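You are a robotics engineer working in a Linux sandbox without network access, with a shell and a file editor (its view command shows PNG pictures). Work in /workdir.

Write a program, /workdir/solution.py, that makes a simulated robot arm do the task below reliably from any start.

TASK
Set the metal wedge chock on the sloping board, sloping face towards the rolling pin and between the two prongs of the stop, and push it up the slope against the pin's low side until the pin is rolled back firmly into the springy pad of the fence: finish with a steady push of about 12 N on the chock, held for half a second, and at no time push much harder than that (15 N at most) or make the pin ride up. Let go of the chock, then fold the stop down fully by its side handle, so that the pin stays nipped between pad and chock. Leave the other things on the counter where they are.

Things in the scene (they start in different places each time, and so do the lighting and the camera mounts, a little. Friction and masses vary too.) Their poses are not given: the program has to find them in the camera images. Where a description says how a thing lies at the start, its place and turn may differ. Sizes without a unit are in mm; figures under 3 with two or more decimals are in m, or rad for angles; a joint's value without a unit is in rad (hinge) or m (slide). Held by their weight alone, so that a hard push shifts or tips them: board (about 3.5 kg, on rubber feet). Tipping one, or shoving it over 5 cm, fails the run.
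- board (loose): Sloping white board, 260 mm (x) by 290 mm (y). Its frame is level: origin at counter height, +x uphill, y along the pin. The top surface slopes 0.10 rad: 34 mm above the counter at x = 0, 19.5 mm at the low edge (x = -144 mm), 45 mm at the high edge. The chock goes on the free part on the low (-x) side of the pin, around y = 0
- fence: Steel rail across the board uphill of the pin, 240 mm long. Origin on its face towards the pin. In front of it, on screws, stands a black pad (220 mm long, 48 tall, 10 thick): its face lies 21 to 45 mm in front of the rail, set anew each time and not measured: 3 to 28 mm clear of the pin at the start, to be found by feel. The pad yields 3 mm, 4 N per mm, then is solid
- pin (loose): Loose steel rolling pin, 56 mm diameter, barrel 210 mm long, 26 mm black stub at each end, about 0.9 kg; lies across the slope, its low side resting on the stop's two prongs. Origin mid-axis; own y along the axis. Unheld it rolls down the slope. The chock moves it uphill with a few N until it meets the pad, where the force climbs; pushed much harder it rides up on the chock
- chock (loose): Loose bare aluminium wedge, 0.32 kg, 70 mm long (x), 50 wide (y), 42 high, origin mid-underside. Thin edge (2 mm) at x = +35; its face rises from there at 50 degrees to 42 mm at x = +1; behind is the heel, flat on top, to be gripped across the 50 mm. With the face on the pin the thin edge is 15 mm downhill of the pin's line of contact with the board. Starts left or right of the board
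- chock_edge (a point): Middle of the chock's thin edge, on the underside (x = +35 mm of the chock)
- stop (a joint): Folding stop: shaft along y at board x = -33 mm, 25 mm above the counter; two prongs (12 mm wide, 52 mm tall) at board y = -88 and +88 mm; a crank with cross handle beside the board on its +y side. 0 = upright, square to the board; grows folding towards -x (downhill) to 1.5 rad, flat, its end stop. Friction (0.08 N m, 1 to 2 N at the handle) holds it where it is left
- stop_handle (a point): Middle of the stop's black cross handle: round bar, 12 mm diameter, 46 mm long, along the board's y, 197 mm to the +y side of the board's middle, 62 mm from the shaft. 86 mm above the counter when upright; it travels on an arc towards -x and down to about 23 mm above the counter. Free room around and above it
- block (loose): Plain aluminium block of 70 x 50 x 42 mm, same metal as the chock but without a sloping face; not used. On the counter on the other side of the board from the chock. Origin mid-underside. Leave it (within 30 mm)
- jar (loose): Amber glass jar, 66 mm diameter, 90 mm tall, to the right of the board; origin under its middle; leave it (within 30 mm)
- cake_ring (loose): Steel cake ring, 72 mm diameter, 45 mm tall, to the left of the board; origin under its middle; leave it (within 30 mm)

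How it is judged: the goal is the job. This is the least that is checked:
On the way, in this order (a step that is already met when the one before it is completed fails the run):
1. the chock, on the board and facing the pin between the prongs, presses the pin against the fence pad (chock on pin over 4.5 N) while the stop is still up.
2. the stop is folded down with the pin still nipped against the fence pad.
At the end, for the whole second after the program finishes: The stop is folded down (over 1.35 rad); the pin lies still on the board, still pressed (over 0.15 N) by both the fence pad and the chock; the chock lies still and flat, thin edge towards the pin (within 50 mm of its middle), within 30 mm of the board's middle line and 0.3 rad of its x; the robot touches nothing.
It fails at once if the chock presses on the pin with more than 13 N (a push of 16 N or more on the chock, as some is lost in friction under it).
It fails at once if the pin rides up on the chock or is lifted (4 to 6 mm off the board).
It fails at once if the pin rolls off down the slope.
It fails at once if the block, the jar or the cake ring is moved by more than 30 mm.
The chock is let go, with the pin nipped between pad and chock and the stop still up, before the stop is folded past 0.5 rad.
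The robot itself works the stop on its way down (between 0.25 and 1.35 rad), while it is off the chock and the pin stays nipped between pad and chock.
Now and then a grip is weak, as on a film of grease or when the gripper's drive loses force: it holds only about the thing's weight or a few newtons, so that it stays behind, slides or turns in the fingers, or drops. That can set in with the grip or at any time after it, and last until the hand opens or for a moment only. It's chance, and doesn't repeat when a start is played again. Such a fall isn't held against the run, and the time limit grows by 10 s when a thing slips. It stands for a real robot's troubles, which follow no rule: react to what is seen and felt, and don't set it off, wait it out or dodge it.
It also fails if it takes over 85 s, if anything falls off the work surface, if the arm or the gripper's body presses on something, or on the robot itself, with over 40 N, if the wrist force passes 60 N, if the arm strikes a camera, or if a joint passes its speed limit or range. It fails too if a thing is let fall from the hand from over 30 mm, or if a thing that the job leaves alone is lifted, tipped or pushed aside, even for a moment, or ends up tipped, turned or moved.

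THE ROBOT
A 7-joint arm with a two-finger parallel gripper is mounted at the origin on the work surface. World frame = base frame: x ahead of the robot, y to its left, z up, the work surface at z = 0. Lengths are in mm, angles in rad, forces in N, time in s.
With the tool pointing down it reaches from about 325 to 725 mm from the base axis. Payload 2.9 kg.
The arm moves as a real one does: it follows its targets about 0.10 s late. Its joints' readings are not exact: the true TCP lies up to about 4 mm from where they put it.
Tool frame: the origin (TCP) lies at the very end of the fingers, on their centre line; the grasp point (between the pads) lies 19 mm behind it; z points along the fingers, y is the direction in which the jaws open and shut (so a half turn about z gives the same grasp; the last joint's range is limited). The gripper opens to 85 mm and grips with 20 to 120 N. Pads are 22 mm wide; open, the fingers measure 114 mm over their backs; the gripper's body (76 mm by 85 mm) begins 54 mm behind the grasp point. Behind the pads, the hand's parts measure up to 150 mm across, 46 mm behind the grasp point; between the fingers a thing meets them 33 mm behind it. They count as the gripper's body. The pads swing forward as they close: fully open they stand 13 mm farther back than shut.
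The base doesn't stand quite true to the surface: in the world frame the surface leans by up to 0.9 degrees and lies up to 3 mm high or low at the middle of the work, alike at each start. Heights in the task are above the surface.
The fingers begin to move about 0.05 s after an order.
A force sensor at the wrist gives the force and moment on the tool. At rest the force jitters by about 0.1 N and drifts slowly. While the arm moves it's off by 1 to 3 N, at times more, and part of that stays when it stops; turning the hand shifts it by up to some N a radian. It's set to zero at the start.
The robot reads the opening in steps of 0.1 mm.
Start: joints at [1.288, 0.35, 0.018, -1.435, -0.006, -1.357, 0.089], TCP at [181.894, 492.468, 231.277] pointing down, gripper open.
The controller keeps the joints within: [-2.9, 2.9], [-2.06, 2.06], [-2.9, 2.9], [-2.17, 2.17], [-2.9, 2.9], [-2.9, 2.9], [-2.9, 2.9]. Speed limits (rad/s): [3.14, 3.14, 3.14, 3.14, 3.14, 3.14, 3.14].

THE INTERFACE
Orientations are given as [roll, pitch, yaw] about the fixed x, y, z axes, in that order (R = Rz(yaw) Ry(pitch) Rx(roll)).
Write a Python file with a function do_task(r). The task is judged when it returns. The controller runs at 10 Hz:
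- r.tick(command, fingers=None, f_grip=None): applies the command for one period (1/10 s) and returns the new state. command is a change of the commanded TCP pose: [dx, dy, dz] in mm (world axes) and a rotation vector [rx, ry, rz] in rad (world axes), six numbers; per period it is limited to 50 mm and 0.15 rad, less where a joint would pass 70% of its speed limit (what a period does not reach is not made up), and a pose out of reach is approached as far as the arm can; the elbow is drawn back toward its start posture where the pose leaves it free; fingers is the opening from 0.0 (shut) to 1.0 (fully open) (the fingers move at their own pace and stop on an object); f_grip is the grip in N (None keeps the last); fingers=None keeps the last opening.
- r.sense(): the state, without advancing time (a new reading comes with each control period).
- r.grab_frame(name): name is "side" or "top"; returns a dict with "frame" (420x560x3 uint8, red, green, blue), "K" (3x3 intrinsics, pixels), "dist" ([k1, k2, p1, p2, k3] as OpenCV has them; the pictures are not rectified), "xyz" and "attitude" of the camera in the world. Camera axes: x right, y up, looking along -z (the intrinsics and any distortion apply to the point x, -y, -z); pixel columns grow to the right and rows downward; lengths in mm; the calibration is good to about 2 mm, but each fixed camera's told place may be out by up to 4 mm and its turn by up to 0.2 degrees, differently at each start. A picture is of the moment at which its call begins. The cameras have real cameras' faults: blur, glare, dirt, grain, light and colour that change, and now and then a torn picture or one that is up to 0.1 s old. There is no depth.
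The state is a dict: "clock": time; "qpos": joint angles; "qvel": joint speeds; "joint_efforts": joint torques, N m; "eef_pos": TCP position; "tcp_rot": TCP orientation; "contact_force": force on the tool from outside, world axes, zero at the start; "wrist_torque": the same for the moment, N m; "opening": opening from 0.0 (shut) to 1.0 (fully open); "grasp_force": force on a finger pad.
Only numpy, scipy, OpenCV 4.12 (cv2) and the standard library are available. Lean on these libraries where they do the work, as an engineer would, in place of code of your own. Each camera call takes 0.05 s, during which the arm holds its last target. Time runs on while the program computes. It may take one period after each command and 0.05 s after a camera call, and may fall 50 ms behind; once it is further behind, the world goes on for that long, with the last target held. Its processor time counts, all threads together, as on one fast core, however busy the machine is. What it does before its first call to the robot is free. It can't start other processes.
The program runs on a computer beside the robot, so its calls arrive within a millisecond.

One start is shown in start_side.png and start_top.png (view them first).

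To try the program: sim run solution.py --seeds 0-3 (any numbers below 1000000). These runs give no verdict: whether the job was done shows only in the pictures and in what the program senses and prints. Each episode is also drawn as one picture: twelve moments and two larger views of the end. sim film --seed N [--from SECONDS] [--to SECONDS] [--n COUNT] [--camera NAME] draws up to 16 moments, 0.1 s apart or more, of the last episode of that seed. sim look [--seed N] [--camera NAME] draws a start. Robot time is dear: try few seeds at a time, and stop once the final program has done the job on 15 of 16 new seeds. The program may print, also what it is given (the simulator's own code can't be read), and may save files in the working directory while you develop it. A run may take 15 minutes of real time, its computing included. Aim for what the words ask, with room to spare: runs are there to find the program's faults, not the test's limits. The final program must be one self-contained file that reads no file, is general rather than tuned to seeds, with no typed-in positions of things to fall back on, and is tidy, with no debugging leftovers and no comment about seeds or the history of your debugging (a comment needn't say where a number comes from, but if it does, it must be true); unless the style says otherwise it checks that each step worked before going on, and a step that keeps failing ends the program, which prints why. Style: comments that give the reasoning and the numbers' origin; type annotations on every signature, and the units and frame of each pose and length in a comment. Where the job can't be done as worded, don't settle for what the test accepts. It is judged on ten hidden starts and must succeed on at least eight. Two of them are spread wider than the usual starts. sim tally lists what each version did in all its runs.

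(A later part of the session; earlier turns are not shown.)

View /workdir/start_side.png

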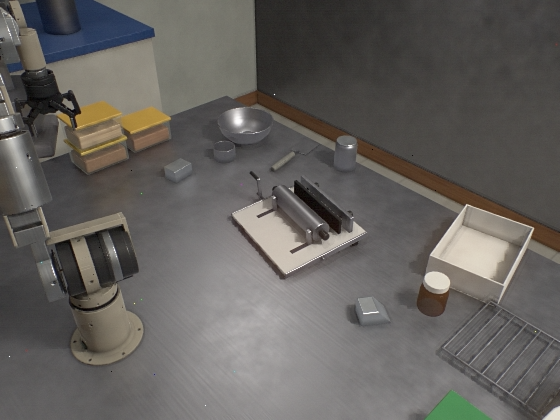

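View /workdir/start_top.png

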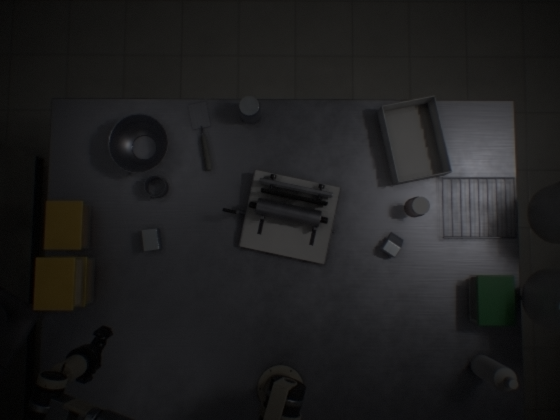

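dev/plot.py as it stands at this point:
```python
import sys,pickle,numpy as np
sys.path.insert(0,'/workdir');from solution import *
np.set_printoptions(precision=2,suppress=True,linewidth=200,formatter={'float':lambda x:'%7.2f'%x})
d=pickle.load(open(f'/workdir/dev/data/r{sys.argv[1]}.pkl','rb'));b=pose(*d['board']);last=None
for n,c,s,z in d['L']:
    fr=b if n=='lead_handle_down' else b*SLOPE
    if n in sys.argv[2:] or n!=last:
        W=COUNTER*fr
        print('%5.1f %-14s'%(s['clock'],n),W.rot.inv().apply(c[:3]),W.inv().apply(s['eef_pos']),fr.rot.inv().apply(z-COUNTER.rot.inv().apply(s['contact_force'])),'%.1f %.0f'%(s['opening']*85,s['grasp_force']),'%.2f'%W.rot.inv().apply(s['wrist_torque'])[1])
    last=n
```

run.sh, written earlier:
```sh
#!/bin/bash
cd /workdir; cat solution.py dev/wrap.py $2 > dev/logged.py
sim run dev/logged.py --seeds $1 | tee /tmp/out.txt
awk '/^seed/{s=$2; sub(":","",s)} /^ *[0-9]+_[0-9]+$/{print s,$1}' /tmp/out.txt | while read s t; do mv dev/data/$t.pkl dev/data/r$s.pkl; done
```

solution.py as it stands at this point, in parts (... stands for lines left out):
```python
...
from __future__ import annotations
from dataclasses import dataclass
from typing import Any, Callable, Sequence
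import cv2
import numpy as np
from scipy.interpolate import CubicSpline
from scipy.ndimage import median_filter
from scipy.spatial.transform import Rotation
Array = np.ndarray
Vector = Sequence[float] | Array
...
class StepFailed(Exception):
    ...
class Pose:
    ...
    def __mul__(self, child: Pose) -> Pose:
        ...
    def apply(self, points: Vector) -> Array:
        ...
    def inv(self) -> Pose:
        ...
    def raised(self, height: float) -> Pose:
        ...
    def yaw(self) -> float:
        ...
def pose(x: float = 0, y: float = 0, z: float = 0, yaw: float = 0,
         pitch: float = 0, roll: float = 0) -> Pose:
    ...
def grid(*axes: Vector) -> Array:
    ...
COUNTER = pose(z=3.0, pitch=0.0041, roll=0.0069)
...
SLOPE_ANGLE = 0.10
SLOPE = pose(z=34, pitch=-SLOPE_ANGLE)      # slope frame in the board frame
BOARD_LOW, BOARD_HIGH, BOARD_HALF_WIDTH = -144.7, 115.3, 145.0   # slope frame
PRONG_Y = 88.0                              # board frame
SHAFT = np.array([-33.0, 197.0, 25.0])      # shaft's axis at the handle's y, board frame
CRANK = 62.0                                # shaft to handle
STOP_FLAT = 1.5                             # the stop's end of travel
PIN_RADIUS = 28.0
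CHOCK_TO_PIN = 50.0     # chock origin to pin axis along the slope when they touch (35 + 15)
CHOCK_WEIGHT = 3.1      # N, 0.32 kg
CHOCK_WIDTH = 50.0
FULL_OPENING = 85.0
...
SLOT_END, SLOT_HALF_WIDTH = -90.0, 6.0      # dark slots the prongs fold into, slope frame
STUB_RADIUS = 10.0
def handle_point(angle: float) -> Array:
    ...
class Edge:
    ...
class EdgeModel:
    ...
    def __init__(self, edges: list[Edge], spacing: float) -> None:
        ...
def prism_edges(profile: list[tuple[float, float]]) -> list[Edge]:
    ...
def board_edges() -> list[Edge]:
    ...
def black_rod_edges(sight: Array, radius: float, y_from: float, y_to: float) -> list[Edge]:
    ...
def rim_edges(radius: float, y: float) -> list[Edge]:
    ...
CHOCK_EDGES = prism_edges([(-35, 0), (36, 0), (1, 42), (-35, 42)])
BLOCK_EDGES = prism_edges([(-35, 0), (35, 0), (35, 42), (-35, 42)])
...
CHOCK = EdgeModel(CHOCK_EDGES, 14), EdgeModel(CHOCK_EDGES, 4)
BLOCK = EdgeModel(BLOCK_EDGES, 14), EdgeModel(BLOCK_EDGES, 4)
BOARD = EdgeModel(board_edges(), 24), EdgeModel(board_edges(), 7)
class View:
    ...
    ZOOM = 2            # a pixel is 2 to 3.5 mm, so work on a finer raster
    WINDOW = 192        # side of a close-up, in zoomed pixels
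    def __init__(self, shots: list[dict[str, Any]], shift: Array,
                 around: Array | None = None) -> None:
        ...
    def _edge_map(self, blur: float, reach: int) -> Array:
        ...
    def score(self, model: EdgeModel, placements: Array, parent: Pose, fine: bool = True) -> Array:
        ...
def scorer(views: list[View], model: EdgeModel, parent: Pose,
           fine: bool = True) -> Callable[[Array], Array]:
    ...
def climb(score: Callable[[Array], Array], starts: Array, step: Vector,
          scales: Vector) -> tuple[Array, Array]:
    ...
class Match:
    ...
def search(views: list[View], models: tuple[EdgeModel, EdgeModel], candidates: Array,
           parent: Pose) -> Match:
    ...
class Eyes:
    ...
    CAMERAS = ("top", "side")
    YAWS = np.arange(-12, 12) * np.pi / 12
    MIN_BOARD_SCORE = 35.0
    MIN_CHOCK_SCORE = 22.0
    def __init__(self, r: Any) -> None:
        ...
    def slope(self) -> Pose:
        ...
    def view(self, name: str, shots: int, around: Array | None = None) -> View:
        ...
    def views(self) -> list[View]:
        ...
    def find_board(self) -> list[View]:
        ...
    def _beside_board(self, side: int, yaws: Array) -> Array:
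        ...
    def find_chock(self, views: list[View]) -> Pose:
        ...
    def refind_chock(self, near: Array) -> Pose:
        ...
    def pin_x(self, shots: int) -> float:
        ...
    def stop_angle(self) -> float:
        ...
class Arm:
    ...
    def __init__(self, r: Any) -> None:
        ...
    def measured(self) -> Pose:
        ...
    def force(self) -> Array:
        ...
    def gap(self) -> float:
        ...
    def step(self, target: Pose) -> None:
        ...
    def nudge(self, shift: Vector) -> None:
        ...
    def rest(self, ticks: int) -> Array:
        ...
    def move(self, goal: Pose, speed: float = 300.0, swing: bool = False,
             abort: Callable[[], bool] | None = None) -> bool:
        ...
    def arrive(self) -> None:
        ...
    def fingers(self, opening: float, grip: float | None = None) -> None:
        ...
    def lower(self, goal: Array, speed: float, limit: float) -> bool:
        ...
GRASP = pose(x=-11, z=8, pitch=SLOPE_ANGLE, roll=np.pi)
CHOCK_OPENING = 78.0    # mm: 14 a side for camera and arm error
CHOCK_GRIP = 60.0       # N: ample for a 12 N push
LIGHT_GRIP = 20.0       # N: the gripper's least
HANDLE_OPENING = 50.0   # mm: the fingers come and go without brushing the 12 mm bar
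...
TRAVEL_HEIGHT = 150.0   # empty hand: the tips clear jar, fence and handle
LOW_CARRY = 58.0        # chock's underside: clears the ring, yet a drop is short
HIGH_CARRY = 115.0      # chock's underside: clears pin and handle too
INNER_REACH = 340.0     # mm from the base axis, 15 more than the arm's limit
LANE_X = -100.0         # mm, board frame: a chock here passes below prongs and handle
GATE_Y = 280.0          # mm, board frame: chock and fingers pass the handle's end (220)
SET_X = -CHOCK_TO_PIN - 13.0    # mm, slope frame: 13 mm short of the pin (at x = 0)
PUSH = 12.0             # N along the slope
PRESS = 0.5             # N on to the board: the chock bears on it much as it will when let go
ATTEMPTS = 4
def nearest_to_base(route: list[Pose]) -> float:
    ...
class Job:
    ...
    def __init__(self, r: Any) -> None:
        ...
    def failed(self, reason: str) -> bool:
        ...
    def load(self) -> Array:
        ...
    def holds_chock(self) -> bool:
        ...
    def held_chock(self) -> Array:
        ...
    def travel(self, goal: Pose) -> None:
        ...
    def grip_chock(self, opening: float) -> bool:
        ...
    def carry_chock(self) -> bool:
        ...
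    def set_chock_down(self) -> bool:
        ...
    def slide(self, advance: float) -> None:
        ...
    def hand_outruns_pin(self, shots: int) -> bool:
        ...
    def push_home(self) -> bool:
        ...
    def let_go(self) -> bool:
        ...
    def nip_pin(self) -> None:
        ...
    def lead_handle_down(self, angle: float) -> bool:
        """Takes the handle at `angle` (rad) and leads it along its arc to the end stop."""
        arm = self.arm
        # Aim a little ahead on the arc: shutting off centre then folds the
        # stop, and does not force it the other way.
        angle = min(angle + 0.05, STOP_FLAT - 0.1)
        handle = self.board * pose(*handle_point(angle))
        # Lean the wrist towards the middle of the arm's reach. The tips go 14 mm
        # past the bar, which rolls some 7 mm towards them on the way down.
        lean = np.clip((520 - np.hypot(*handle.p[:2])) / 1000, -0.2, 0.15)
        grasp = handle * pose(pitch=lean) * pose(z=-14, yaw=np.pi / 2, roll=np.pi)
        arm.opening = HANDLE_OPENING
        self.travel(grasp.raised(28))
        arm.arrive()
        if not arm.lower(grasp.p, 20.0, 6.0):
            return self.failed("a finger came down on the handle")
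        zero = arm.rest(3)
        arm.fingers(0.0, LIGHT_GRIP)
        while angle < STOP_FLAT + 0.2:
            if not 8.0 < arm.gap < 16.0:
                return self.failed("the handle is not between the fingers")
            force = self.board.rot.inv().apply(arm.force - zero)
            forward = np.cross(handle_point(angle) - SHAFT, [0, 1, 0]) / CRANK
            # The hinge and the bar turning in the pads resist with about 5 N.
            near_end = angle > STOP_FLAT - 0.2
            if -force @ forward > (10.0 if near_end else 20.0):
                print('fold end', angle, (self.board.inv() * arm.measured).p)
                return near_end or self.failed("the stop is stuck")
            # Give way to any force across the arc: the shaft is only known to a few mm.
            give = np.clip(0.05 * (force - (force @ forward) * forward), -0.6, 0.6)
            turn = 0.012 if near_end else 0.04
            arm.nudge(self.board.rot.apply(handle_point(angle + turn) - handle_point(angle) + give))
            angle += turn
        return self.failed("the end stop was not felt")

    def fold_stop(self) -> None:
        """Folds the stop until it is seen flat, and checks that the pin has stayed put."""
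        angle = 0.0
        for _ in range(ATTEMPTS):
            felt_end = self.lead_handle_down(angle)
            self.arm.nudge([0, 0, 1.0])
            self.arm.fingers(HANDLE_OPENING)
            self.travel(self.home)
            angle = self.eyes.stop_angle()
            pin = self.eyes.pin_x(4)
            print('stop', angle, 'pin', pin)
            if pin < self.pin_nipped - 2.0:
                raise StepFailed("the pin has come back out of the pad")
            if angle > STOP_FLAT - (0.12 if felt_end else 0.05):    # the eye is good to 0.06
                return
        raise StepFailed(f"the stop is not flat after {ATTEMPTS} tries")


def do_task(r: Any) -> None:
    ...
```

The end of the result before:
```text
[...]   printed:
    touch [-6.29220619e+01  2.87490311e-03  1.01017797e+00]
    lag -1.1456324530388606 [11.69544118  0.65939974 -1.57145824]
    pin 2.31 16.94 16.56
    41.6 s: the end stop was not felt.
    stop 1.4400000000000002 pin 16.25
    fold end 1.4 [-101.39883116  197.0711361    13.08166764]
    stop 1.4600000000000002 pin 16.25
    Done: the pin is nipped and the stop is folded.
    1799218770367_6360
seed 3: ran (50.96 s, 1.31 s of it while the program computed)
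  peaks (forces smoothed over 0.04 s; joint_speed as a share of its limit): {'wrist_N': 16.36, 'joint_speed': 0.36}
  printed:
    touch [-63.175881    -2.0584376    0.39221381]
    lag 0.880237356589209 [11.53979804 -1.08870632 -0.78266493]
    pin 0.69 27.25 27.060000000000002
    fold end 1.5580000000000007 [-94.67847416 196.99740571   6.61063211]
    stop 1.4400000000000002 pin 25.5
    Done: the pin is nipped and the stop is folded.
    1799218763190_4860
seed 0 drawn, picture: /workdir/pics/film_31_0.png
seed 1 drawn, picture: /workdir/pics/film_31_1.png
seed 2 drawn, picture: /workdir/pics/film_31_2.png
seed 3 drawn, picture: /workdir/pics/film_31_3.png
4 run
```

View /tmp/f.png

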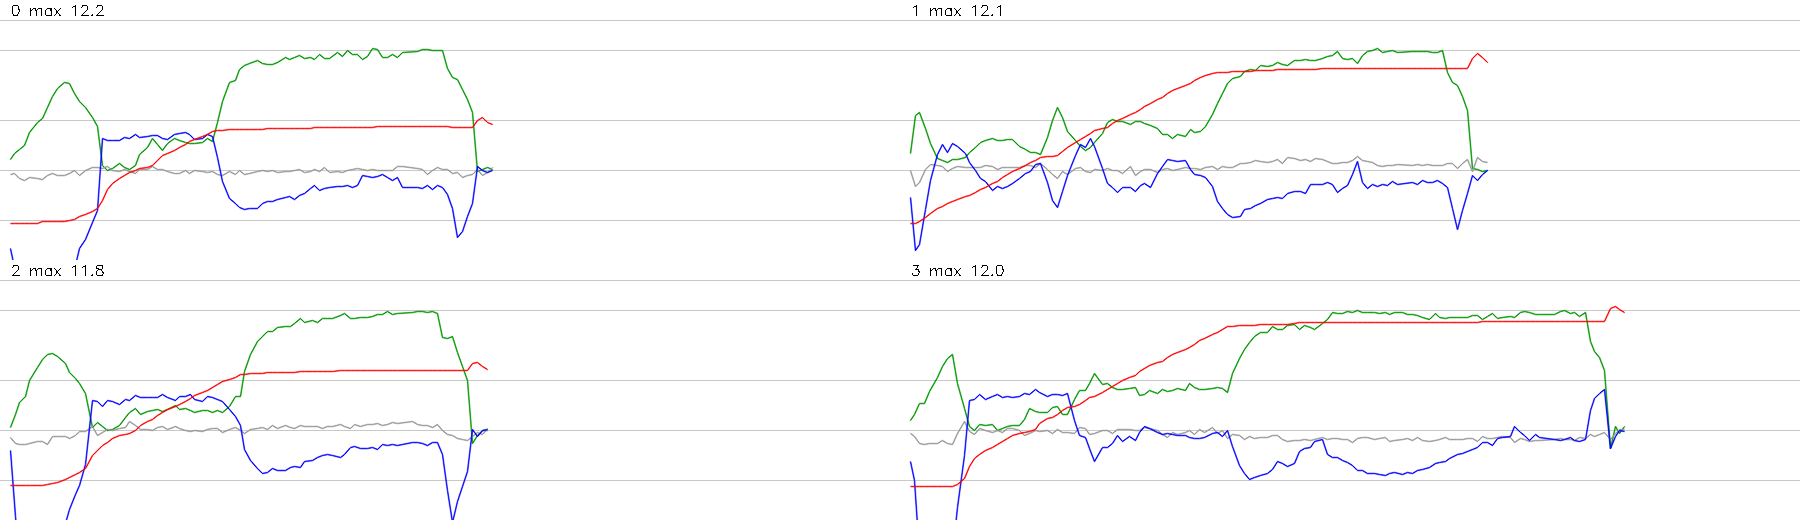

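```bash
cd /workdir; python3 dev/plot.py 2 lead_handle_down | awk '$1>35.5 && $1<42.5' | cut -c1-6,23-;echo;  python3 dev/plot.py 1 lead_handle_down | awk '$1>38 && $1<42.5' | cut -c1-6,23-
cat > dev/pinshift.py <<'E'
import sys,pickle,numpy as np
sys.path.insert(0,'/workdir');from solution import *
np.set_printoptions(precision=2,suppress=True,linewidth=200)
rows=[]
for sd in sys.argv[1:]:
    d=pickle.load(open(f'/workdir/dev/data/r{sd}.pkl','rb'));b=pose(*d['board']);sl=b*SLOPE
    F=[(t,f) for t,n,f in d['F'] if n=='side'];G=[]
    for t,f in F:
        if G and t-G[-1][-1][0]<.12:G[-1].append((t,f))
        else:G.append([(t,f)])
    G=[g for g in G if len(g)>=4 and g[0][0]>5][:3]
    V=[View([f for t,f in g],np.zeros(3),sl.apply([0,-90,20])) for g in G]
    def px(p):q=V[0].k@V[0].camera.inv().apply(sl.apply(p));return q[:2]/q[2]
    print(sd,[round(g[0][0],1) for g in G],'px/mm',px([1,-118,28])-px([0,-118,28]))
    ims=[v.grey for v in V];ims+= [128+3*(ims[1]-ims[0]),128+3*(ims[-1]-ims[1])]
    rows.append(np.hstack([cv2.resize(np.clip(i,0,255).astype(np.uint8),None,fx=2,fy=2,interpolation=2) for i in ims]))
cv2.imwrite('/tmp/a.png',np.vstack(rows))
E
python3 dev/pinshift.py 0 1 2 3
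```

View /tmp/a.png

```text
 35.6  [  -2.49   -0.11   -0.24] [ -44.80  196.27   70.40] [   2.43    0.91  -10.82] 11.1 21 0.54
 35.7  [  -2.52   -0.10   -0.18] [ -45.22  196.25   70.42] [  -1.36   -0.57   -8.64] 11.1 21 -0.05
 35.8  [  -2.47   -0.02   -0.43] [ -46.30  196.28   70.30] [  -1.88   -0.25   -9.11] 11.1 21 -0.26
 35.9  [  -2.45   -0.04   -0.52] [ -47.73  196.25   70.14] [  -3.61   -1.44   -7.85] 11.1 21 -0.62
 36.0  [  -2.39    0.02   -0.71] [ -49.72  196.18   69.71] [  -4.17   -1.81   -7.87] 11.1 21 -0.79
 36.1  [  -2.35    0.04   -0.83] [ -52.24  196.13   68.95] [  -3.72   -1.78   -5.46] 11.1 21 -0.65
 36.2  [  -2.26    0.04   -1.02] [ -54.84  196.12   67.97] [  -2.57   -1.78   -8.43] 11.1 21 -0.53
 36.3  [  -2.29    0.04   -0.98] [ -57.25  196.10   67.00] [  -2.22   -1.40   -8.79] 11.1 21 -0.47
 36.4  [  -2.26    0.02   -1.06] [ -59.72  196.06   65.91] [  -2.57   -0.27   -6.39] 11.1 21 -0.41
 36.5  [  -2.15   -0.04   -1.25] [ -62.19  196.04   64.66] [  -1.86   -0.97   -8.80] 11.1 22 -0.32
 36.6  [  -2.16   -0.00   -1.25] [ -64.52  196.01   63.38] [  -1.29   -0.50   -8.71] 11.1 22 -0.33
 36.7  [  -2.11   -0.03   -1.33] [ -66.84  195.98   62.00] [  -1.75   -0.73   -6.76] 11.1 22 -0.25
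 36.8  [  -1.99   -0.01   -1.49] [ -69.13  195.95   60.48] [  -1.30   -1.04   -7.30] 11.1 22 -0.17
 36.9  [  -1.95    0.00   -1.55] [ -71.33  195.93   58.91] [  -0.29   -0.50   -8.03] 11.1 22 -0.17
 37.0  [  -1.92   -0.03   -1.59] [ -73.52  195.89   57.21] [  -1.39   -0.65   -6.32] 11.1 22 -0.17
 37.1  [  -1.77   -0.02   -1.74] [ -75.63  195.86   55.43] [  -1.63   -0.94   -6.63] 11.1 22 -0.13
 37.2  [  -1.70   -0.00   -1.81] [ -77.67  195.83   53.58] [  -0.44   -0.82   -6.24] 11.1 22 -0.16
 37.3  [  -1.64   -0.01   -1.86] [ -79.62  195.80   51.65] [  -1.55   -0.89   -5.05] 11.1 22 -0.15
 37.4  [  -1.49   -0.01   -1.98] [ -81.45  195.77   49.68] [  -0.51   -0.35   -5.13] 11.1 22 -0.16
 37.5  [  -1.44   -0.03   -2.02] [ -83.02  195.77   47.90] [  -1.79    0.23   -4.16] 11.1 22 -0.29
 37.6  [  -1.29   -0.06   -2.12] [ -84.18  195.74   46.83] [  -4.58   -2.09   -3.05] 11.1 22 -0.69
 37.7  [  -1.06    0.05   -2.24] [ -85.92  195.71   45.22] [  -5.34   -2.50   -0.52] 11.1 22 -0.85
 37.8  [  -0.89    0.07   -2.33] [ -87.43  195.69   43.56] [  -6.28   -2.35   -1.53] 11.1 22 -0.93
 37.9  [  -0.77    0.07   -2.37] [ -88.53  195.68   42.26] [  -5.07   -2.09   -2.12] 11.1 22 -0.85
 38.0  [  -0.73    0.05   -2.38] [ -89.47  195.69   41.06] [  -4.09   -1.47   -2.37] 11.1 22 -0.67
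 38.1  [  -0.67    0.02   -2.39] [ -90.26  195.71   39.93] [  -4.16   -1.23   -2.79] 11.1 22 -0.63
 38.2  [  -0.57    0.01   -2.42] [ -91.58  195.70   37.43] [  -2.31    0.82   -4.35] 11.1 22 -0.34
 38.3  [  -0.58   -0.09   -2.41] [ -93.37  195.66   33.78] [  -1.27   -0.06   -4.74] 11.1 22 -0.22
 38.4  [  -0.53   -0.05   -2.42] [ -94.81  195.63   30.37] [  -0.72    0.72   -4.36] 11.1 22 -0.00
 38.5  [  -0.44   -0.09   -2.44] [ -95.96  195.62   27.11] [   2.03    0.86   -4.69] 11.1 22 0.34
 38.6  [  -0.27   -0.09   -0.71] [ -96.78  195.63   24.46] [   2.96    1.34   -4.42] 11.1 23 0.62
 38.7  [  -0.31   -0.12   -0.71] [ -97.07  195.63   23.40] [   3.76    1.79   -4.57] 11.1 23 0.66
 38.8  [  -0.34   -0.14   -0.71] [ -97.28  195.63   22.66] [   3.20    1.68   -4.70] 11.1 23 0.63
 38.9  [  -0.30   -0.13   -0.72] [ -97.48  195.62   21.93] [   2.81    1.65   -4.50] 11.1 23 0.57
 39.0  [  -0.27   -0.13   -0.72] [ -97.60  195.62   21.38] [   3.44    1.73   -5.12] 11.1 23 0.62
 39.1  [  -0.29   -0.14   -0.72] [ -97.78  195.62   20.62] [   3.09    1.48   -4.60] 11.1 23 0.62
 39.2  [  -0.26   -0.13   -0.73] [ -97.92  195.62   20.03] [   2.58    1.61   -4.20] 11.1 23 0.57
 39.3  [  -0.22   -0.13   -0.73] [ -98.06  195.63   19.31] [   3.47    2.22   -4.57] 11.1 23 0.62
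 39.4  [  -0.26   -0.16   -0.73] [ -98.23  195.62   18.56] [   2.79    1.07   -4.08] 11.1 23 0.58
 39.5  [  -0.21   -0.10   -0.74] [ -98.33  195.63   17.99] [   3.23    1.55   -4.67] 11.1 23 0.58
 39.6  [  -0.22   -0.13   -0.74] [ -98.48  195.63   17.21] [   3.13    1.59   -4.18] 11.1 23 0.61
 39.7  [  -0.21   -0.13   -0.74] [ -98.60  195.62   16.58] [   2.95    1.90   -4.17] 11.1 23 0.55
 39.8  [  -0.19   -0.15   -0.74] [ -98.70  195.63   15.87] [   3.30    1.47   -4.44] 11.1 23 0.59
 39.9  [  -0.19   -0.12   -0.75] [ -98.83  195.62   15.10] [   3.30    1.33   -3.83] 11.1 23 0.56
 40.0  [  -0.18   -0.12   -0.75] [ -98.91  195.63   14.52] [   3.46    1.96   -4.57] 11.1 23 0.54
 40.1  [  -0.18   -0.15   -0.75] [ -99.03  195.62   13.72] [   2.78    1.58   -4.02] 11.1 23 0.54
 40.2  [  -0.13   -0.13   -0.75] [ -99.12  195.62   13.08] [   2.31    1.56   -3.67] 11.1 23 0.50
 40.3  [  -0.10   -0.13   -0.75] [ -99.21  195.62   12.35] [   2.44    1.41   -4.16] 11.1 23 0.47
 40.4  [  -0.09   -0.12   -0.75] [ -99.30  195.61   11.56] [   1.99    0.54   -3.83] 11.1 23 0.43
 40.5  [  -0.06   -0.08   -0.75] [ -99.37  195.61   10.94] [   2.26    1.31   -4.18] 11.1 23 0.38
 40.6  [  -0.06   -0.12   -0.75] [ -99.45  195.60   10.11] [   1.82    0.94   -3.78] 11.1 23 0.35
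 40.7  [  -0.03   -0.10   -0.75] [ -99.52  195.60    9.43] [   1.03    0.62   -3.58] 11.1 23 0.28
 40.8  [   0.02   -0.08   -0.75] [ -99.57  195.59    8.65] [   1.74    0.16   -4.20] 11.1 23 0.32
 40.9  [   0.00   -0.06   -0.75] [ -99.63  195.57    7.77] [   1.76   -1.18   -3.49] 11.1 23 0.38
 41.0  [   0.01    0.01   -0.75] [ -99.67  195.55    6.99] [   2.29   -1.42   -3.19] 11.1 23 0.43
 41.1  [  -0.01    0.02   -0.76] [ -99.68  195.54    6.25] [   2.95   -2.62   -4.32] 11.1 23 0.52
 41.2  [  -0.02    0.08   -0.76] [ -99.71  195.51    5.40] [   3.13   -3.03   -4.20] 11.1 23 0.56
 41.3  [  -0.02    0.10   -0.76] [ -99.72  195.49    4.58] [   3.19   -4.29   -3.20] 11.1 23 0.64
 41.4  [  -0.02    0.16   -0.76] [ -99.73  195.48    3.84] [   3.42   -3.97   -3.21] 11.1 23 0.71
 41.5  [  -0.02    0.15   -0.76] [ -99.71  195.47    3.00] [   3.64   -3.99   -3.72] 11.1 23 0.73
 41.6  [  -0.01    0.15   -0.77] [ -99.70  195.46    2.13] [   3.70   -4.38   -3.03] 11.1 23 0.75
 41.7    0.10    0.00    1.00] [-102.40  195.45  -22.02] [   4.33   -5.25   -5.88] 11.1 24 0.84
 42.3    0.36    0.00    3.59] [-102.84  193.94  -21.79] [  -1.51   -0.68   -1.00] 49.9 0 0.08

 38.1  [  -2.13    0.06   -1.31] [ -58.41  196.58   66.85] [  -9.07   -1.69    2.67] 11.0 20 -1.06
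 38.2  [  -2.07    0.06   -1.39] [ -60.48  196.59   65.80] [  -9.34   -1.45    2.18] 11.0 20 -1.12
 38.3  [  -2.02    0.05   -1.47] [ -62.65  196.59   64.64] [  -8.67   -1.21    0.21] 11.0 20 -0.95
 38.4  [  -2.01    0.04   -1.46] [ -64.83  196.59   63.35] [  -7.47   -1.21   -0.02] 11.0 20 -0.88
 38.5  [  -1.97    0.04   -1.52] [ -66.94  196.60   61.97] [  -7.58   -1.12   -0.57] 11.0 20 -0.86
 38.6  [  -1.91    0.03   -1.58] [ -69.00  196.61   60.48] [  -7.45   -1.21   -0.78] 11.0 20 -0.85
 38.7  [  -1.85    0.04   -1.65] [ -71.03  196.62   58.86] [  -7.17   -0.53   -1.70] 11.0 20 -0.84
 38.8  [  -1.81    0.00   -1.70] [ -72.97  196.63   57.16] [  -7.83    0.41   -2.51] 11.0 20 -0.79
 38.9  [  -1.74   -0.04   -1.77] [ -74.84  196.65   55.42] [  -6.21    0.55   -0.94] 11.0 20 -0.70
 39.0  [  -1.66   -0.05   -1.84] [ -76.49  196.65   53.70] [  -6.42    0.31   -1.96] 11.0 20 -0.70
 39.1  [  -1.60   -0.04   -1.89] [ -77.92  196.63   52.04] [  -7.24    0.03   -2.35] 11.0 20 -0.82
 39.2  [  -1.51   -0.02   -1.97] [ -79.25  196.62   50.45] [  -6.86    0.25   -1.39] 11.0 20 -0.86
 39.3  [  -1.41   -0.03   -2.05] [ -80.37  196.61   48.94] [  -7.36    0.07   -1.87] 11.0 20 -0.79
 39.4  [  -1.31   -0.03   -2.11] [ -81.46  196.62   47.44] [  -7.94    0.40   -0.61] 11.0 20 -1.05
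 39.5  [  -1.17   -0.04   -2.20] [ -82.36  196.64   46.03] [  -8.76    1.09   -1.14] 11.0 20 -1.06
 39.6  [  -1.06   -0.08   -2.25] [ -83.58  196.64   44.00] [  -8.11    1.45   -1.00] 11.0 19 -0.99
 39.7  [  -0.99   -0.09   -2.29] [ -84.87  196.65   41.55] [  -7.91    0.85   -1.51] 11.0 19 -0.96
 39.8  [  -0.91   -0.06   -2.32] [ -86.27  196.65   38.54] [  -8.58    0.61   -2.39] 11.0 20 -0.99
 39.9  [  -0.80   -0.05   -2.36] [ -87.42  196.64   35.62] [  -7.79    1.73   -1.64] 11.0 20 -1.03
 40.0  [  -0.71   -0.11   -2.38] [ -88.23  196.63   33.11] [  -8.03    1.42   -1.27] 11.0 19 -1.01
 40.1  [  -0.60   -0.09   -2.42] [ -88.87  196.62   30.72] [  -7.96    1.21   -2.12] 11.0 20 -1.09
 40.2  [  -0.51   -0.08   -2.44] [ -89.38  196.61   28.34] [  -8.78    0.39   -2.43] 11.0 20 -1.05
 40.3  [  -0.37   -0.04   -2.47] [ -89.79  196.61   25.94] [  -8.94    1.00   -2.44] 11.0 20 -1.10
 40.4  [  -0.26   -0.07   -2.48] [ -90.07  196.60   23.52] [  -8.66    1.27   -3.32] 11.0 20 -1.13
 40.5  [  -0.17   -0.08   -2.49] [ -90.25  196.59   21.09] [  -8.73    1.05   -2.86] 11.0 20 -1.10
 40.6  [   0.14   -0.07   -0.77] [ -90.31  196.58   18.99] [  -9.26    0.84   -2.68] 11.0 20 -1.15
 40.7  [   0.18   -0.06   -0.77] [ -90.29  196.58   17.93] [  -8.56    0.96   -3.15] 11.0 20 -1.11
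 40.8  [   0.15   -0.07   -0.77] [ -90.26  196.57   17.09] [  -8.40    0.74   -3.51] 11.0 20 -1.06
 40.9  [   0.15   -0.06   -0.76] [ -90.26  196.58   16.66] [  -7.20    0.08  -11.72] 11.0 20 -0.69
 41.0    0.10    0.00    1.00] [ -91.55  196.57   -8.33] [  -8.54   -0.02  -13.66] 11.0 21 -0.63
 41.6    0.33    0.00    3.27] [ -95.00  197.54   -9.87] [  -4.20   -0.53    0.30] 49.9 0 -0.05
0 [26.1, 27.9, 44.1] px/mm [ 0.67 -0.3 ]
1 [29.2, 31.1, 44.4] px/mm [ 0.34 -0.46]
2 [27.3, 29.1, 45.6] px/mm [ 0.61 -0.31]
3 [31.4, 33.1, 49.3] px/mm [ 0.5  -0.44]
```

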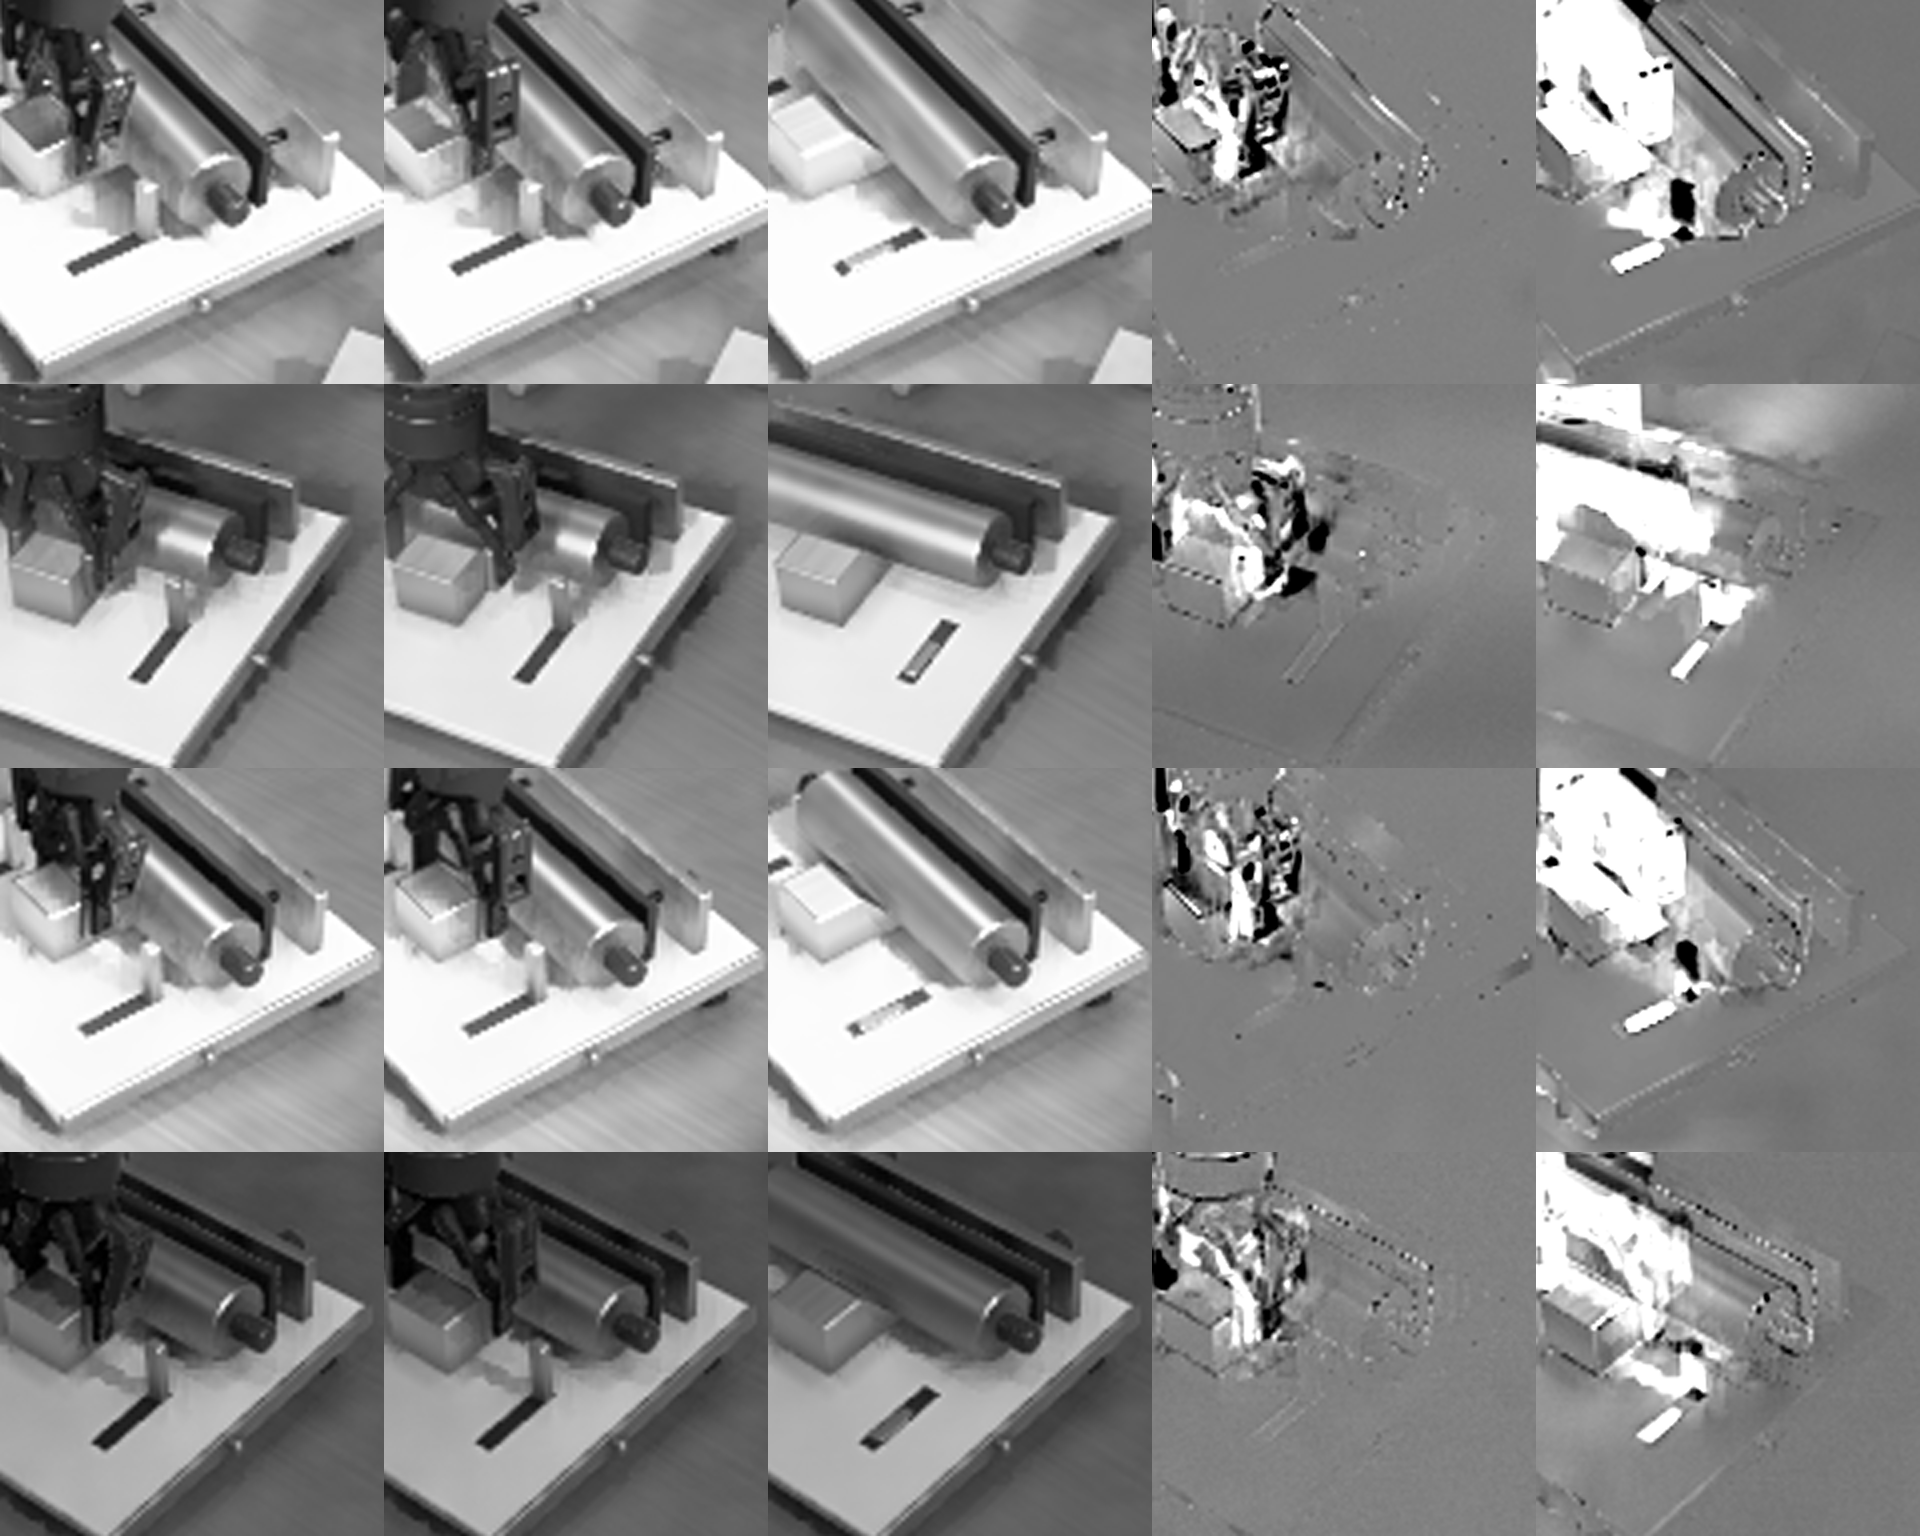

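```bash
cd /workdir; cat > dev/pad.py <<'E'
import sys,pickle,numpy as np
sys.path.insert(0,'/workdir');from solution import *
from scipy.ndimage import gaussian_filter1d as gf
np.set_printoptions(precision=2,suppress=True,linewidth=200)
ims=[]
for sd in sys.argv[1:]:
  d=pickle.load(open(f'/workdir/dev/data/r{sd}.pkl','rb'));b=pose(*d['board']);sl=b*SLOPE;row=[]
  for cam in('side','top'):
    F=[(t,f) for t,n,f in d['F'] if n==cam];G=[]
    for t,f in F:
        if G and t-G[-1][-1][0]<.12:G[-1].append((t,f))
        else:G.append([(t,f)])
    G=[g for g in G if len(g)>=(4 if cam=='side' else 3)]
    xs=np.arange(0,110,.05);ys=np.arange(-100,-20 if cam=='side' else 100,1.)
    P=[]
    for g in G:
        v=View([f for t,f in g],np.zeros(3));pts=grid(xs,ys,[49])
        q=v.camera.inv().apply(sl.apply(pts))@v.k.T;u=(q[:,:2]/q[:,2:]).astype(np.float32).reshape(len(xs),len(ys),2)
        P.append(cv2.remap(v.grey,u[...,0],u[...,1],cv2.INTER_CUBIC).mean(1))
    im=np.full((260,900,3),255,np.uint8)
    for k,p in enumerate(P):cv2.polylines(im,[np.c_[xs*8,250-p/max(P[0])*220].astype(np.int32)],False,[(0,0,0),(0,0,255),(0,160,0),(255,0,0)][min(k,3)],1,16)
    cv2.putText(im,f'{sd} {cam}',(5,15),0,.5,0);row.append(im)
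    # rear edge of the pad: first strong rise after the darkest stretch
    g0=gf(P[0],12,order=1);lo=int(np.argmin(gf(P[0],40)[500:1500]))+500;i0=lo+np.argmax(g0[lo:lo+260]);out=[]
    for p in P:
        g=gf(p,12,order=1);i=i0-40+np.argmax(g[i0-40:i0+80]);w=np.maximum(g[i-70:i+71]-.4*g[i],0);out.append(xs[i-70:i+71]@w/w.sum())
    print(sd,cam,'edge %.1f'%out[0],' '.join('%.1fs:%.2f'%(g[0][0],o-out[0]) for g,o in zip(G[1:],out[1:])))
  ims.append(np.hstack(row))
cv2.imwrite('/tmp/a.png',np.vstack(ims))
E
python3 dev/pad.py 14 0 1 2 3
```

View /tmp/a.png

```text
14 side edge 26.8 35.9s:nan 38.0s:4.28 38.6s:nan 39.5s:nan 52.2s:nan
14 top edge 75.7 1.9s:-0.07 52.0s:0.02
0 side edge 38.8 26.1s:1.22 27.9s:0.82 44.1s:0.14
0 top edge 51.4 43.9s:0.01
1 side edge 28.0 29.2s:-3.76 31.1s:-3.87 44.4s:-3.95 53.9s:-3.94 63.5s:-3.94 73.1s:-3.95
1 top edge 63.5 44.2s:0.76 53.8s:0.72 63.4s:0.78 73.0s:0.79
2 side edge 28.9 27.3s:4.61 29.1s:4.29 45.6s:nan 55.8s:nan
2 top edge 52.4 45.5s:0.43 55.7s:0.46
3 side edge 24.6 31.4s:-0.00 33.1s:-0.51 49.3s:-1.79
3 top edge 66.7 49.2s:0.14
/workdir/dev/pad.py:26: RuntimeWarning: invalid value encountered in scalar divide
  g=gf(p,12,order=1);i=i0-40+np.argmax(g[i0-40:i0+80]);w=np.maximum(g[i-70:i+71]-.4*g[i],0);out.append(xs[i-70:i+71]@w/w.sum())
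```

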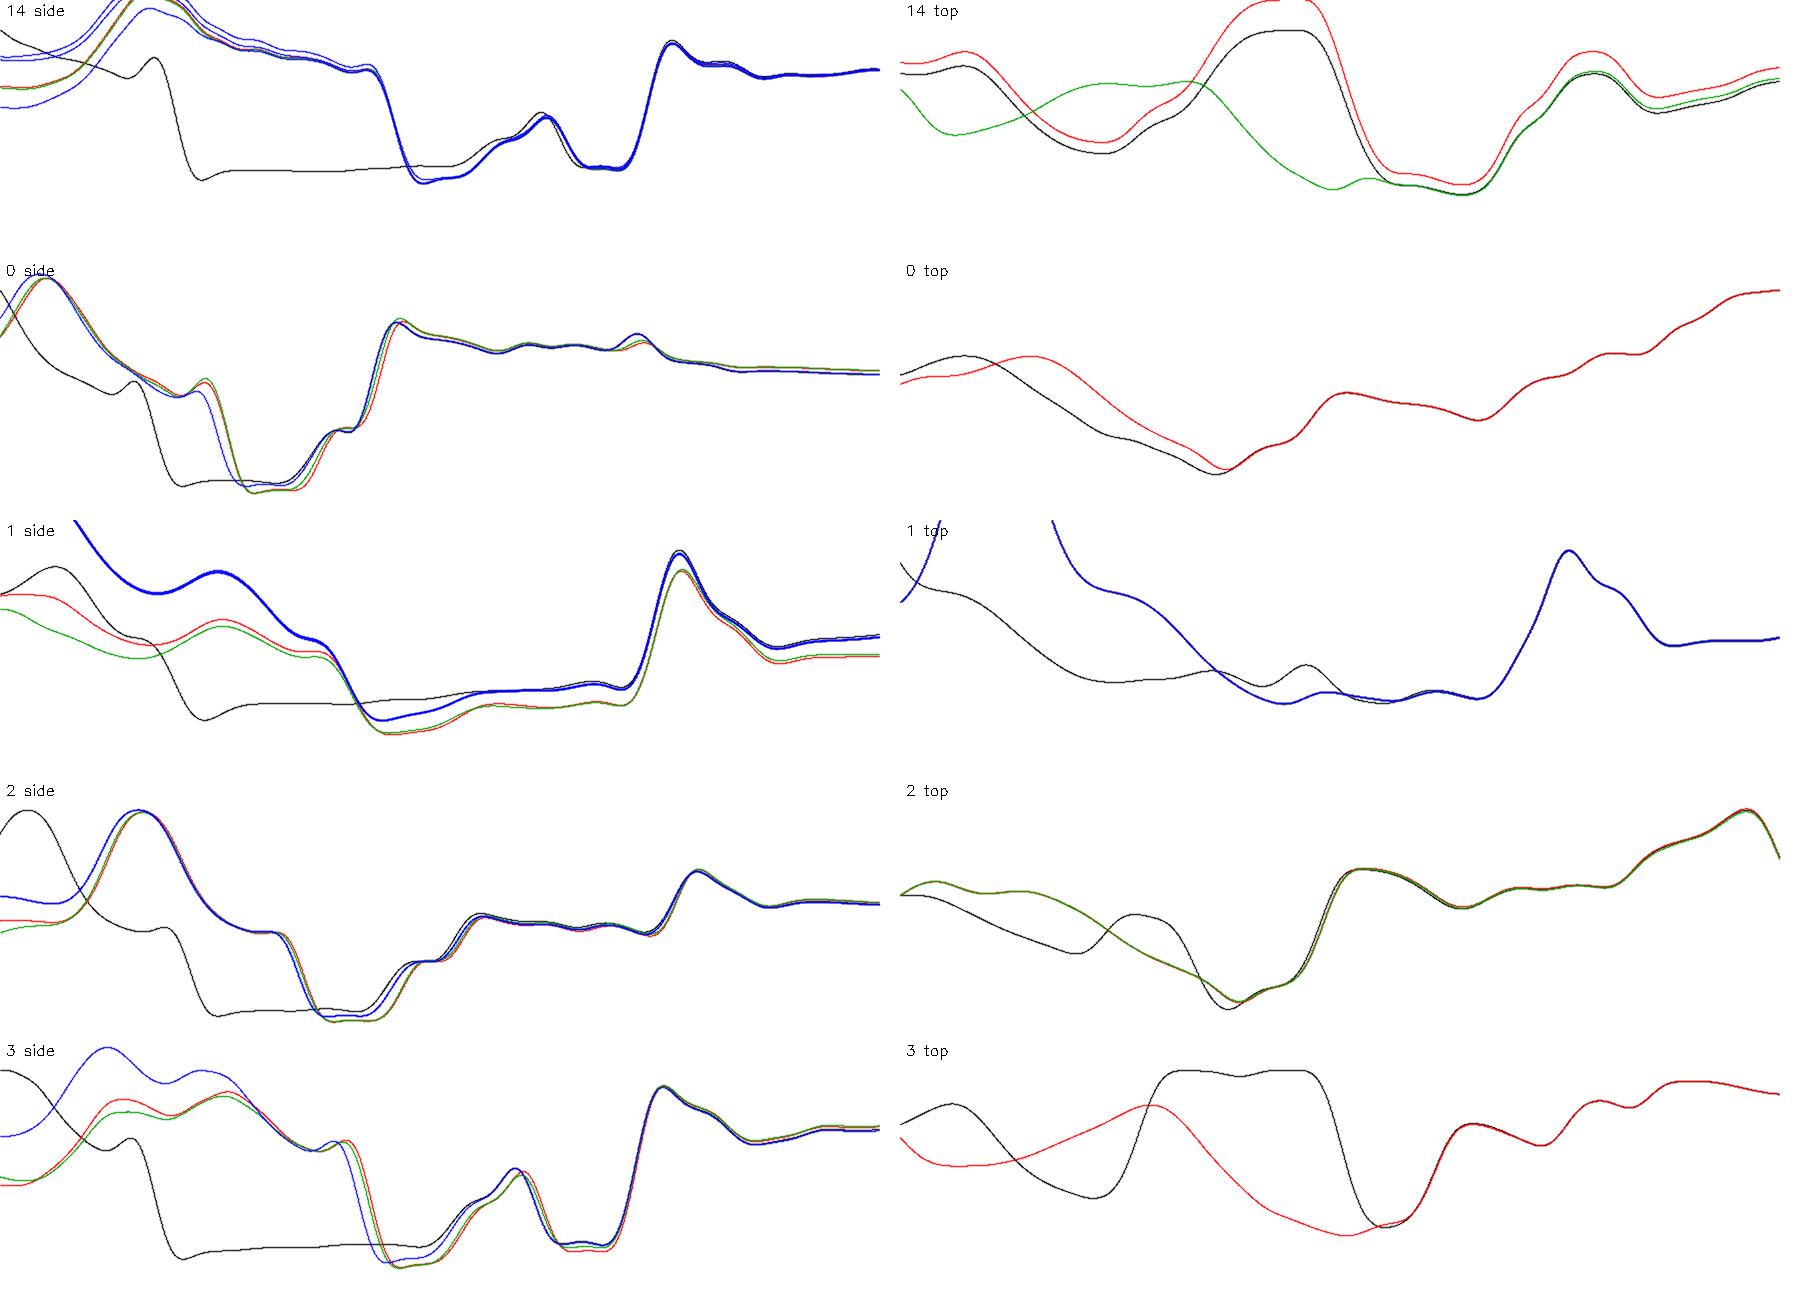

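```bash
cd /workdir; python3 - <<'E'
s=open('solution.py').read()
s=s.replace("""            forward = np.cross(handle_point(angle) - SHAFT, [0, 1, 0]) / CRANK
""","""            outward = (handle_point(angle) - SHAFT) / CRANK
            forward = np.cross(outward, [0, 1, 0])
""")
s=s.replace("""            give = np.clip(0.05 * (force - (force @ forward) * forward), -0.6, 0.6)
""","""            # A 4 N pull on the crank makes the bar roll towards the tips and not
            # away from them, which would bring the tips down on the counter.
            give = np.clip(0.05 * (force - (force @ forward) * forward + 4.0 * outward), -0.6, 0.6)
""")
s=s.replace("while angle < STOP_FLAT + 0.2:","while angle < STOP_FLAT + 0.2 and arm.measured.p[2] > 3.0:")
s=s.replace("(0.12 if felt_end","(0.2 if felt_end")
open('solution.py','w').write(s)
E
cat > dev/watch.py <<'E'

_step=Arm.step;_lg=Job.let_go;_w=[None,0]
def step(self,t):
    _step(self,t)
    if _w[0]:
        _w[1]+=1
        if _w[1]%6==0:self.r.grab_frame('side')
def lg(self):
    _w[0]=1;return _lg(self)
Arm.step=step;Job.let_go=lg
E
dev/run.sh 0,3 dev/watch.py
cat > dev/course.py <<'E'
import sys,pickle,numpy as np
sys.path.insert(0,'/workdir');from solution import *
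from scipy.ndimage import gaussian_filter1d as gf
for sd in sys.argv[1:]:
    d=pickle.load(open(f'/workdir/dev/data/r{sd}.pkl','rb'));b=pose(*d['board']);sl=b*SLOPE
    F=[(t,f) for t,n,f in d['F'] if n=='side'];t0=[s['clock'] for n,c,s,z in d['L'] if n=='let_go'][0]-.5
    xs=np.arange(0,110,.05);ys=np.arange(-100,-40,1.)
    def prof(fs):
        v=View(fs,np.zeros(3),sl.apply([50,-70,49]));q=v.camera.inv().apply(sl.apply(grid(xs,ys,[49])))@v.k.T;u=(q[:,:2]/q[:,2:]).astype(np.float32).reshape(len(xs),len(ys),2)
        return gf(cv2.remap(v.grey,u[...,0],u[...,1],cv2.INTER_CUBIC).mean(1),10,order=1)
    g0=prof([f for t,f in F[:5]]);F=[(t,f) for t,f in F if t>t0];g1=prof([f for t,f in F[:4]])
    pin=int(np.argmin(g1[300:1200]))+300;lo=pin+150;hi=lo+340
    def shift(g,ref,lo,hi):
        c=[np.corrcoef(g[lo+k:hi+k],ref[lo:hi])[0,1] for k in range(-60,60)];return (np.argmax(c)-60)*.05
    last=0
    for t,f in F:
        if t-last<.2:continue
        last=t;g=prof([f]);n=[n for n,c,s,z in d['L'] if s['clock']<=t][-1]
        print(sd,'%.1f %-17s pad %.2f pin %.2f'%(t,n,shift(g,g0,lo,hi),shift(g,g1,pin-60,pin+60)))
E
python3 dev/course.py 0 3
```

```text
seed 0: ran (46.14 s, 1.94 s of it while the program computed)
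  peaks (forces smoothed over 0.04 s; joint_speed as a share of its limit): {'wrist_N': 15.04, 'joint_speed': 0.29}
  printed:
    touch [-62.34402438   0.18963349   1.00960245]
    lag 0.8942673925153084 [11.82132475 -0.1948804  -1.70076501]
    pin 1.5 10.68 10.440000000000001
    fold end 1.5340000000000007 [-96.95580938 196.05375067  13.25837155]
    stop 1.4600000000000002 pin 9.440000000000001
    Done: the pin is nipped and the stop is folded.
    1799218934619_5911
seed 3: ran (50.13 s, 1.68 s of it while the program computed)
  peaks (forces smoothed over 0.04 s; joint_speed as a share of its limit): {'wrist_N': 17.08, 'joint_speed': 0.39}
  printed:
    touch [-63.16501949  -2.06417504   0.33473722]
    lag 0.8569936999373731 [11.5308977  -0.90469759 -2.191793  ]
    pin 0.56 26.939999999999998 27.060000000000002
    fold end 1.4620000000000006 [-94.11618868 197.05492785  16.28816758]
    stop 1.4400000000000002 pin 25.32
    Done: the pin is nipped and the stop is folded.
    1799218938534_4860
seed 0 drawn, picture: /workdir/pics/film_33_0.png
seed 3 drawn, picture: /workdir/pics/film_33_3.png
2 run
Traceback (most recent call last):
  File "/workdir/dev/course.py", line 6, in <module>
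    F=[(t,f) for t,n,f in d['F'] if n=='side'];t0=[s['clock'] for n,c,s,z in d['L'] if n=='let_go'][0]-.5
                                                  ~~~~~~~~~~~~~~~~~~~~~~~~~~~~~~~~~~~~~~~~~~~~~~~~~^^^
IndexError: list index out of range
```

```bash
cd /workdir; sed -i "s/n=='let_go'/n in('let_go','lg')/" dev/course.py; python3 dev/course.py 0 3
```

```text
0 26.0 push_home         pad 1.10 pin 0.00
0 26.8 lg                pad 1.10 pin 0.00
0 27.4 lg                pad 0.95 pin 0.00
0 27.9 lg                pad 0.45 pin 0.00
0 28.3 lead_handle_down  pad 0.45 pin 0.15
0 28.9 lead_handle_down  pad 0.00 pin -0.85
0 29.6 lead_handle_down  pad 0.05 pin -0.90
0 30.2 lead_handle_down  pad 0.05 pin -0.90
0 30.9 lead_handle_down  pad 0.05 pin -0.90
0 31.5 lead_handle_down  pad 0.05 pin -0.90
0 32.2 lead_handle_down  pad 0.05 pin -0.90
0 32.8 lead_handle_down  pad 0.05 pin -0.90
0 33.5 lead_handle_down  pad 0.05 pin -0.90
0 34.1 lead_handle_down  pad 0.05 pin -0.90
0 34.8 lead_handle_down  pad 0.00 pin -0.90
0 35.4 lead_handle_down  pad -0.05 pin -0.85
0 36.1 lead_handle_down  pad 0.00 pin -0.85
0 36.7 lead_handle_down  pad 0.00 pin -0.90
0 37.4 lead_handle_down  pad 0.00 pin -0.90
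0 38.0 lead_handle_down  pad 0.00 pin -0.90
0 38.7 lead_handle_down  pad 0.00 pin -0.90
0 39.3 lead_handle_down  pad 0.00 pin -0.90
0 40.0 lead_handle_down  pad 0.00 pin -0.90
0 40.6                   pad 0.00 pin -0.90
0 41.3 travel            pad 0.00 pin -0.90
0 41.9 travel            pad 0.00 pin -0.90
0 42.6 travel            pad 0.00 pin -0.90
0 43.2 travel            pad 0.00 pin -0.95
0 43.9 travel            pad 0.00 pin -0.95
0 44.5 travel            pad 0.00 pin -0.95
0 44.7 travel            pad 0.00 pin -0.95
3 30.4 push_home         pad 0.60 pin 0.00
3 31.1 lg                pad 0.60 pin 0.00
3 31.8 lg                pad 0.65 pin 0.00
3 32.0 lg                pad 0.55 pin -0.25
3 32.6 lead_handle_down  pad 0.05 pin -1.00
3 33.3 lead_handle_down  pad 0.05 pin -1.40
3 34.0 lead_handle_down  pad 0.05 pin -1.35
3 34.6 lead_handle_down  pad 0.00 pin -1.35
3 35.2 lead_handle_down  pad 0.00 pin -1.40
3 35.9 lead_handle_down  pad 0.05 pin -1.40
3 36.5 lead_handle_down  pad 0.05 pin -1.40
3 37.2 lead_handle_down  pad 0.05 pin -1.40
3 37.9 lead_handle_down  pad 0.05 pin -1.35
3 38.5 lead_handle_down  pad 0.05 pin -1.40
3 39.1 lead_handle_down  pad 0.00 pin -1.40
3 39.8 lead_handle_down  pad 0.05 pin -1.40
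3 40.5 lead_handle_down  pad 0.10 pin -1.35
3 41.1 lead_handle_down  pad 0.05 pin -1.35
3 41.8 lead_handle_down  pad 0.05 pin -1.40
3 42.4 lead_handle_down  pad 0.00 pin -1.40
3 43.0 lead_handle_down  pad 0.05 pin -1.40
3 43.7 lead_handle_down  pad 0.05 pin -1.40
3 44.4 lead_handle_down  pad 0.05 pin -1.40
3 45.0                   pad 0.05 pin -1.40
3 45.6 travel            pad 0.15 pin -1.40
3 46.3 travel            pad 0.05 pin -1.40
3 47.0 travel            pad 0.05 pin -1.35
3 47.6 travel            pad 0.05 pin -1.40
3 48.2 travel            pad 0.00 pin -1.45
3 48.5 travel            pad 0.00 pin -1.40
3 48.7 travel            pad 0.00 pin -1.40
```

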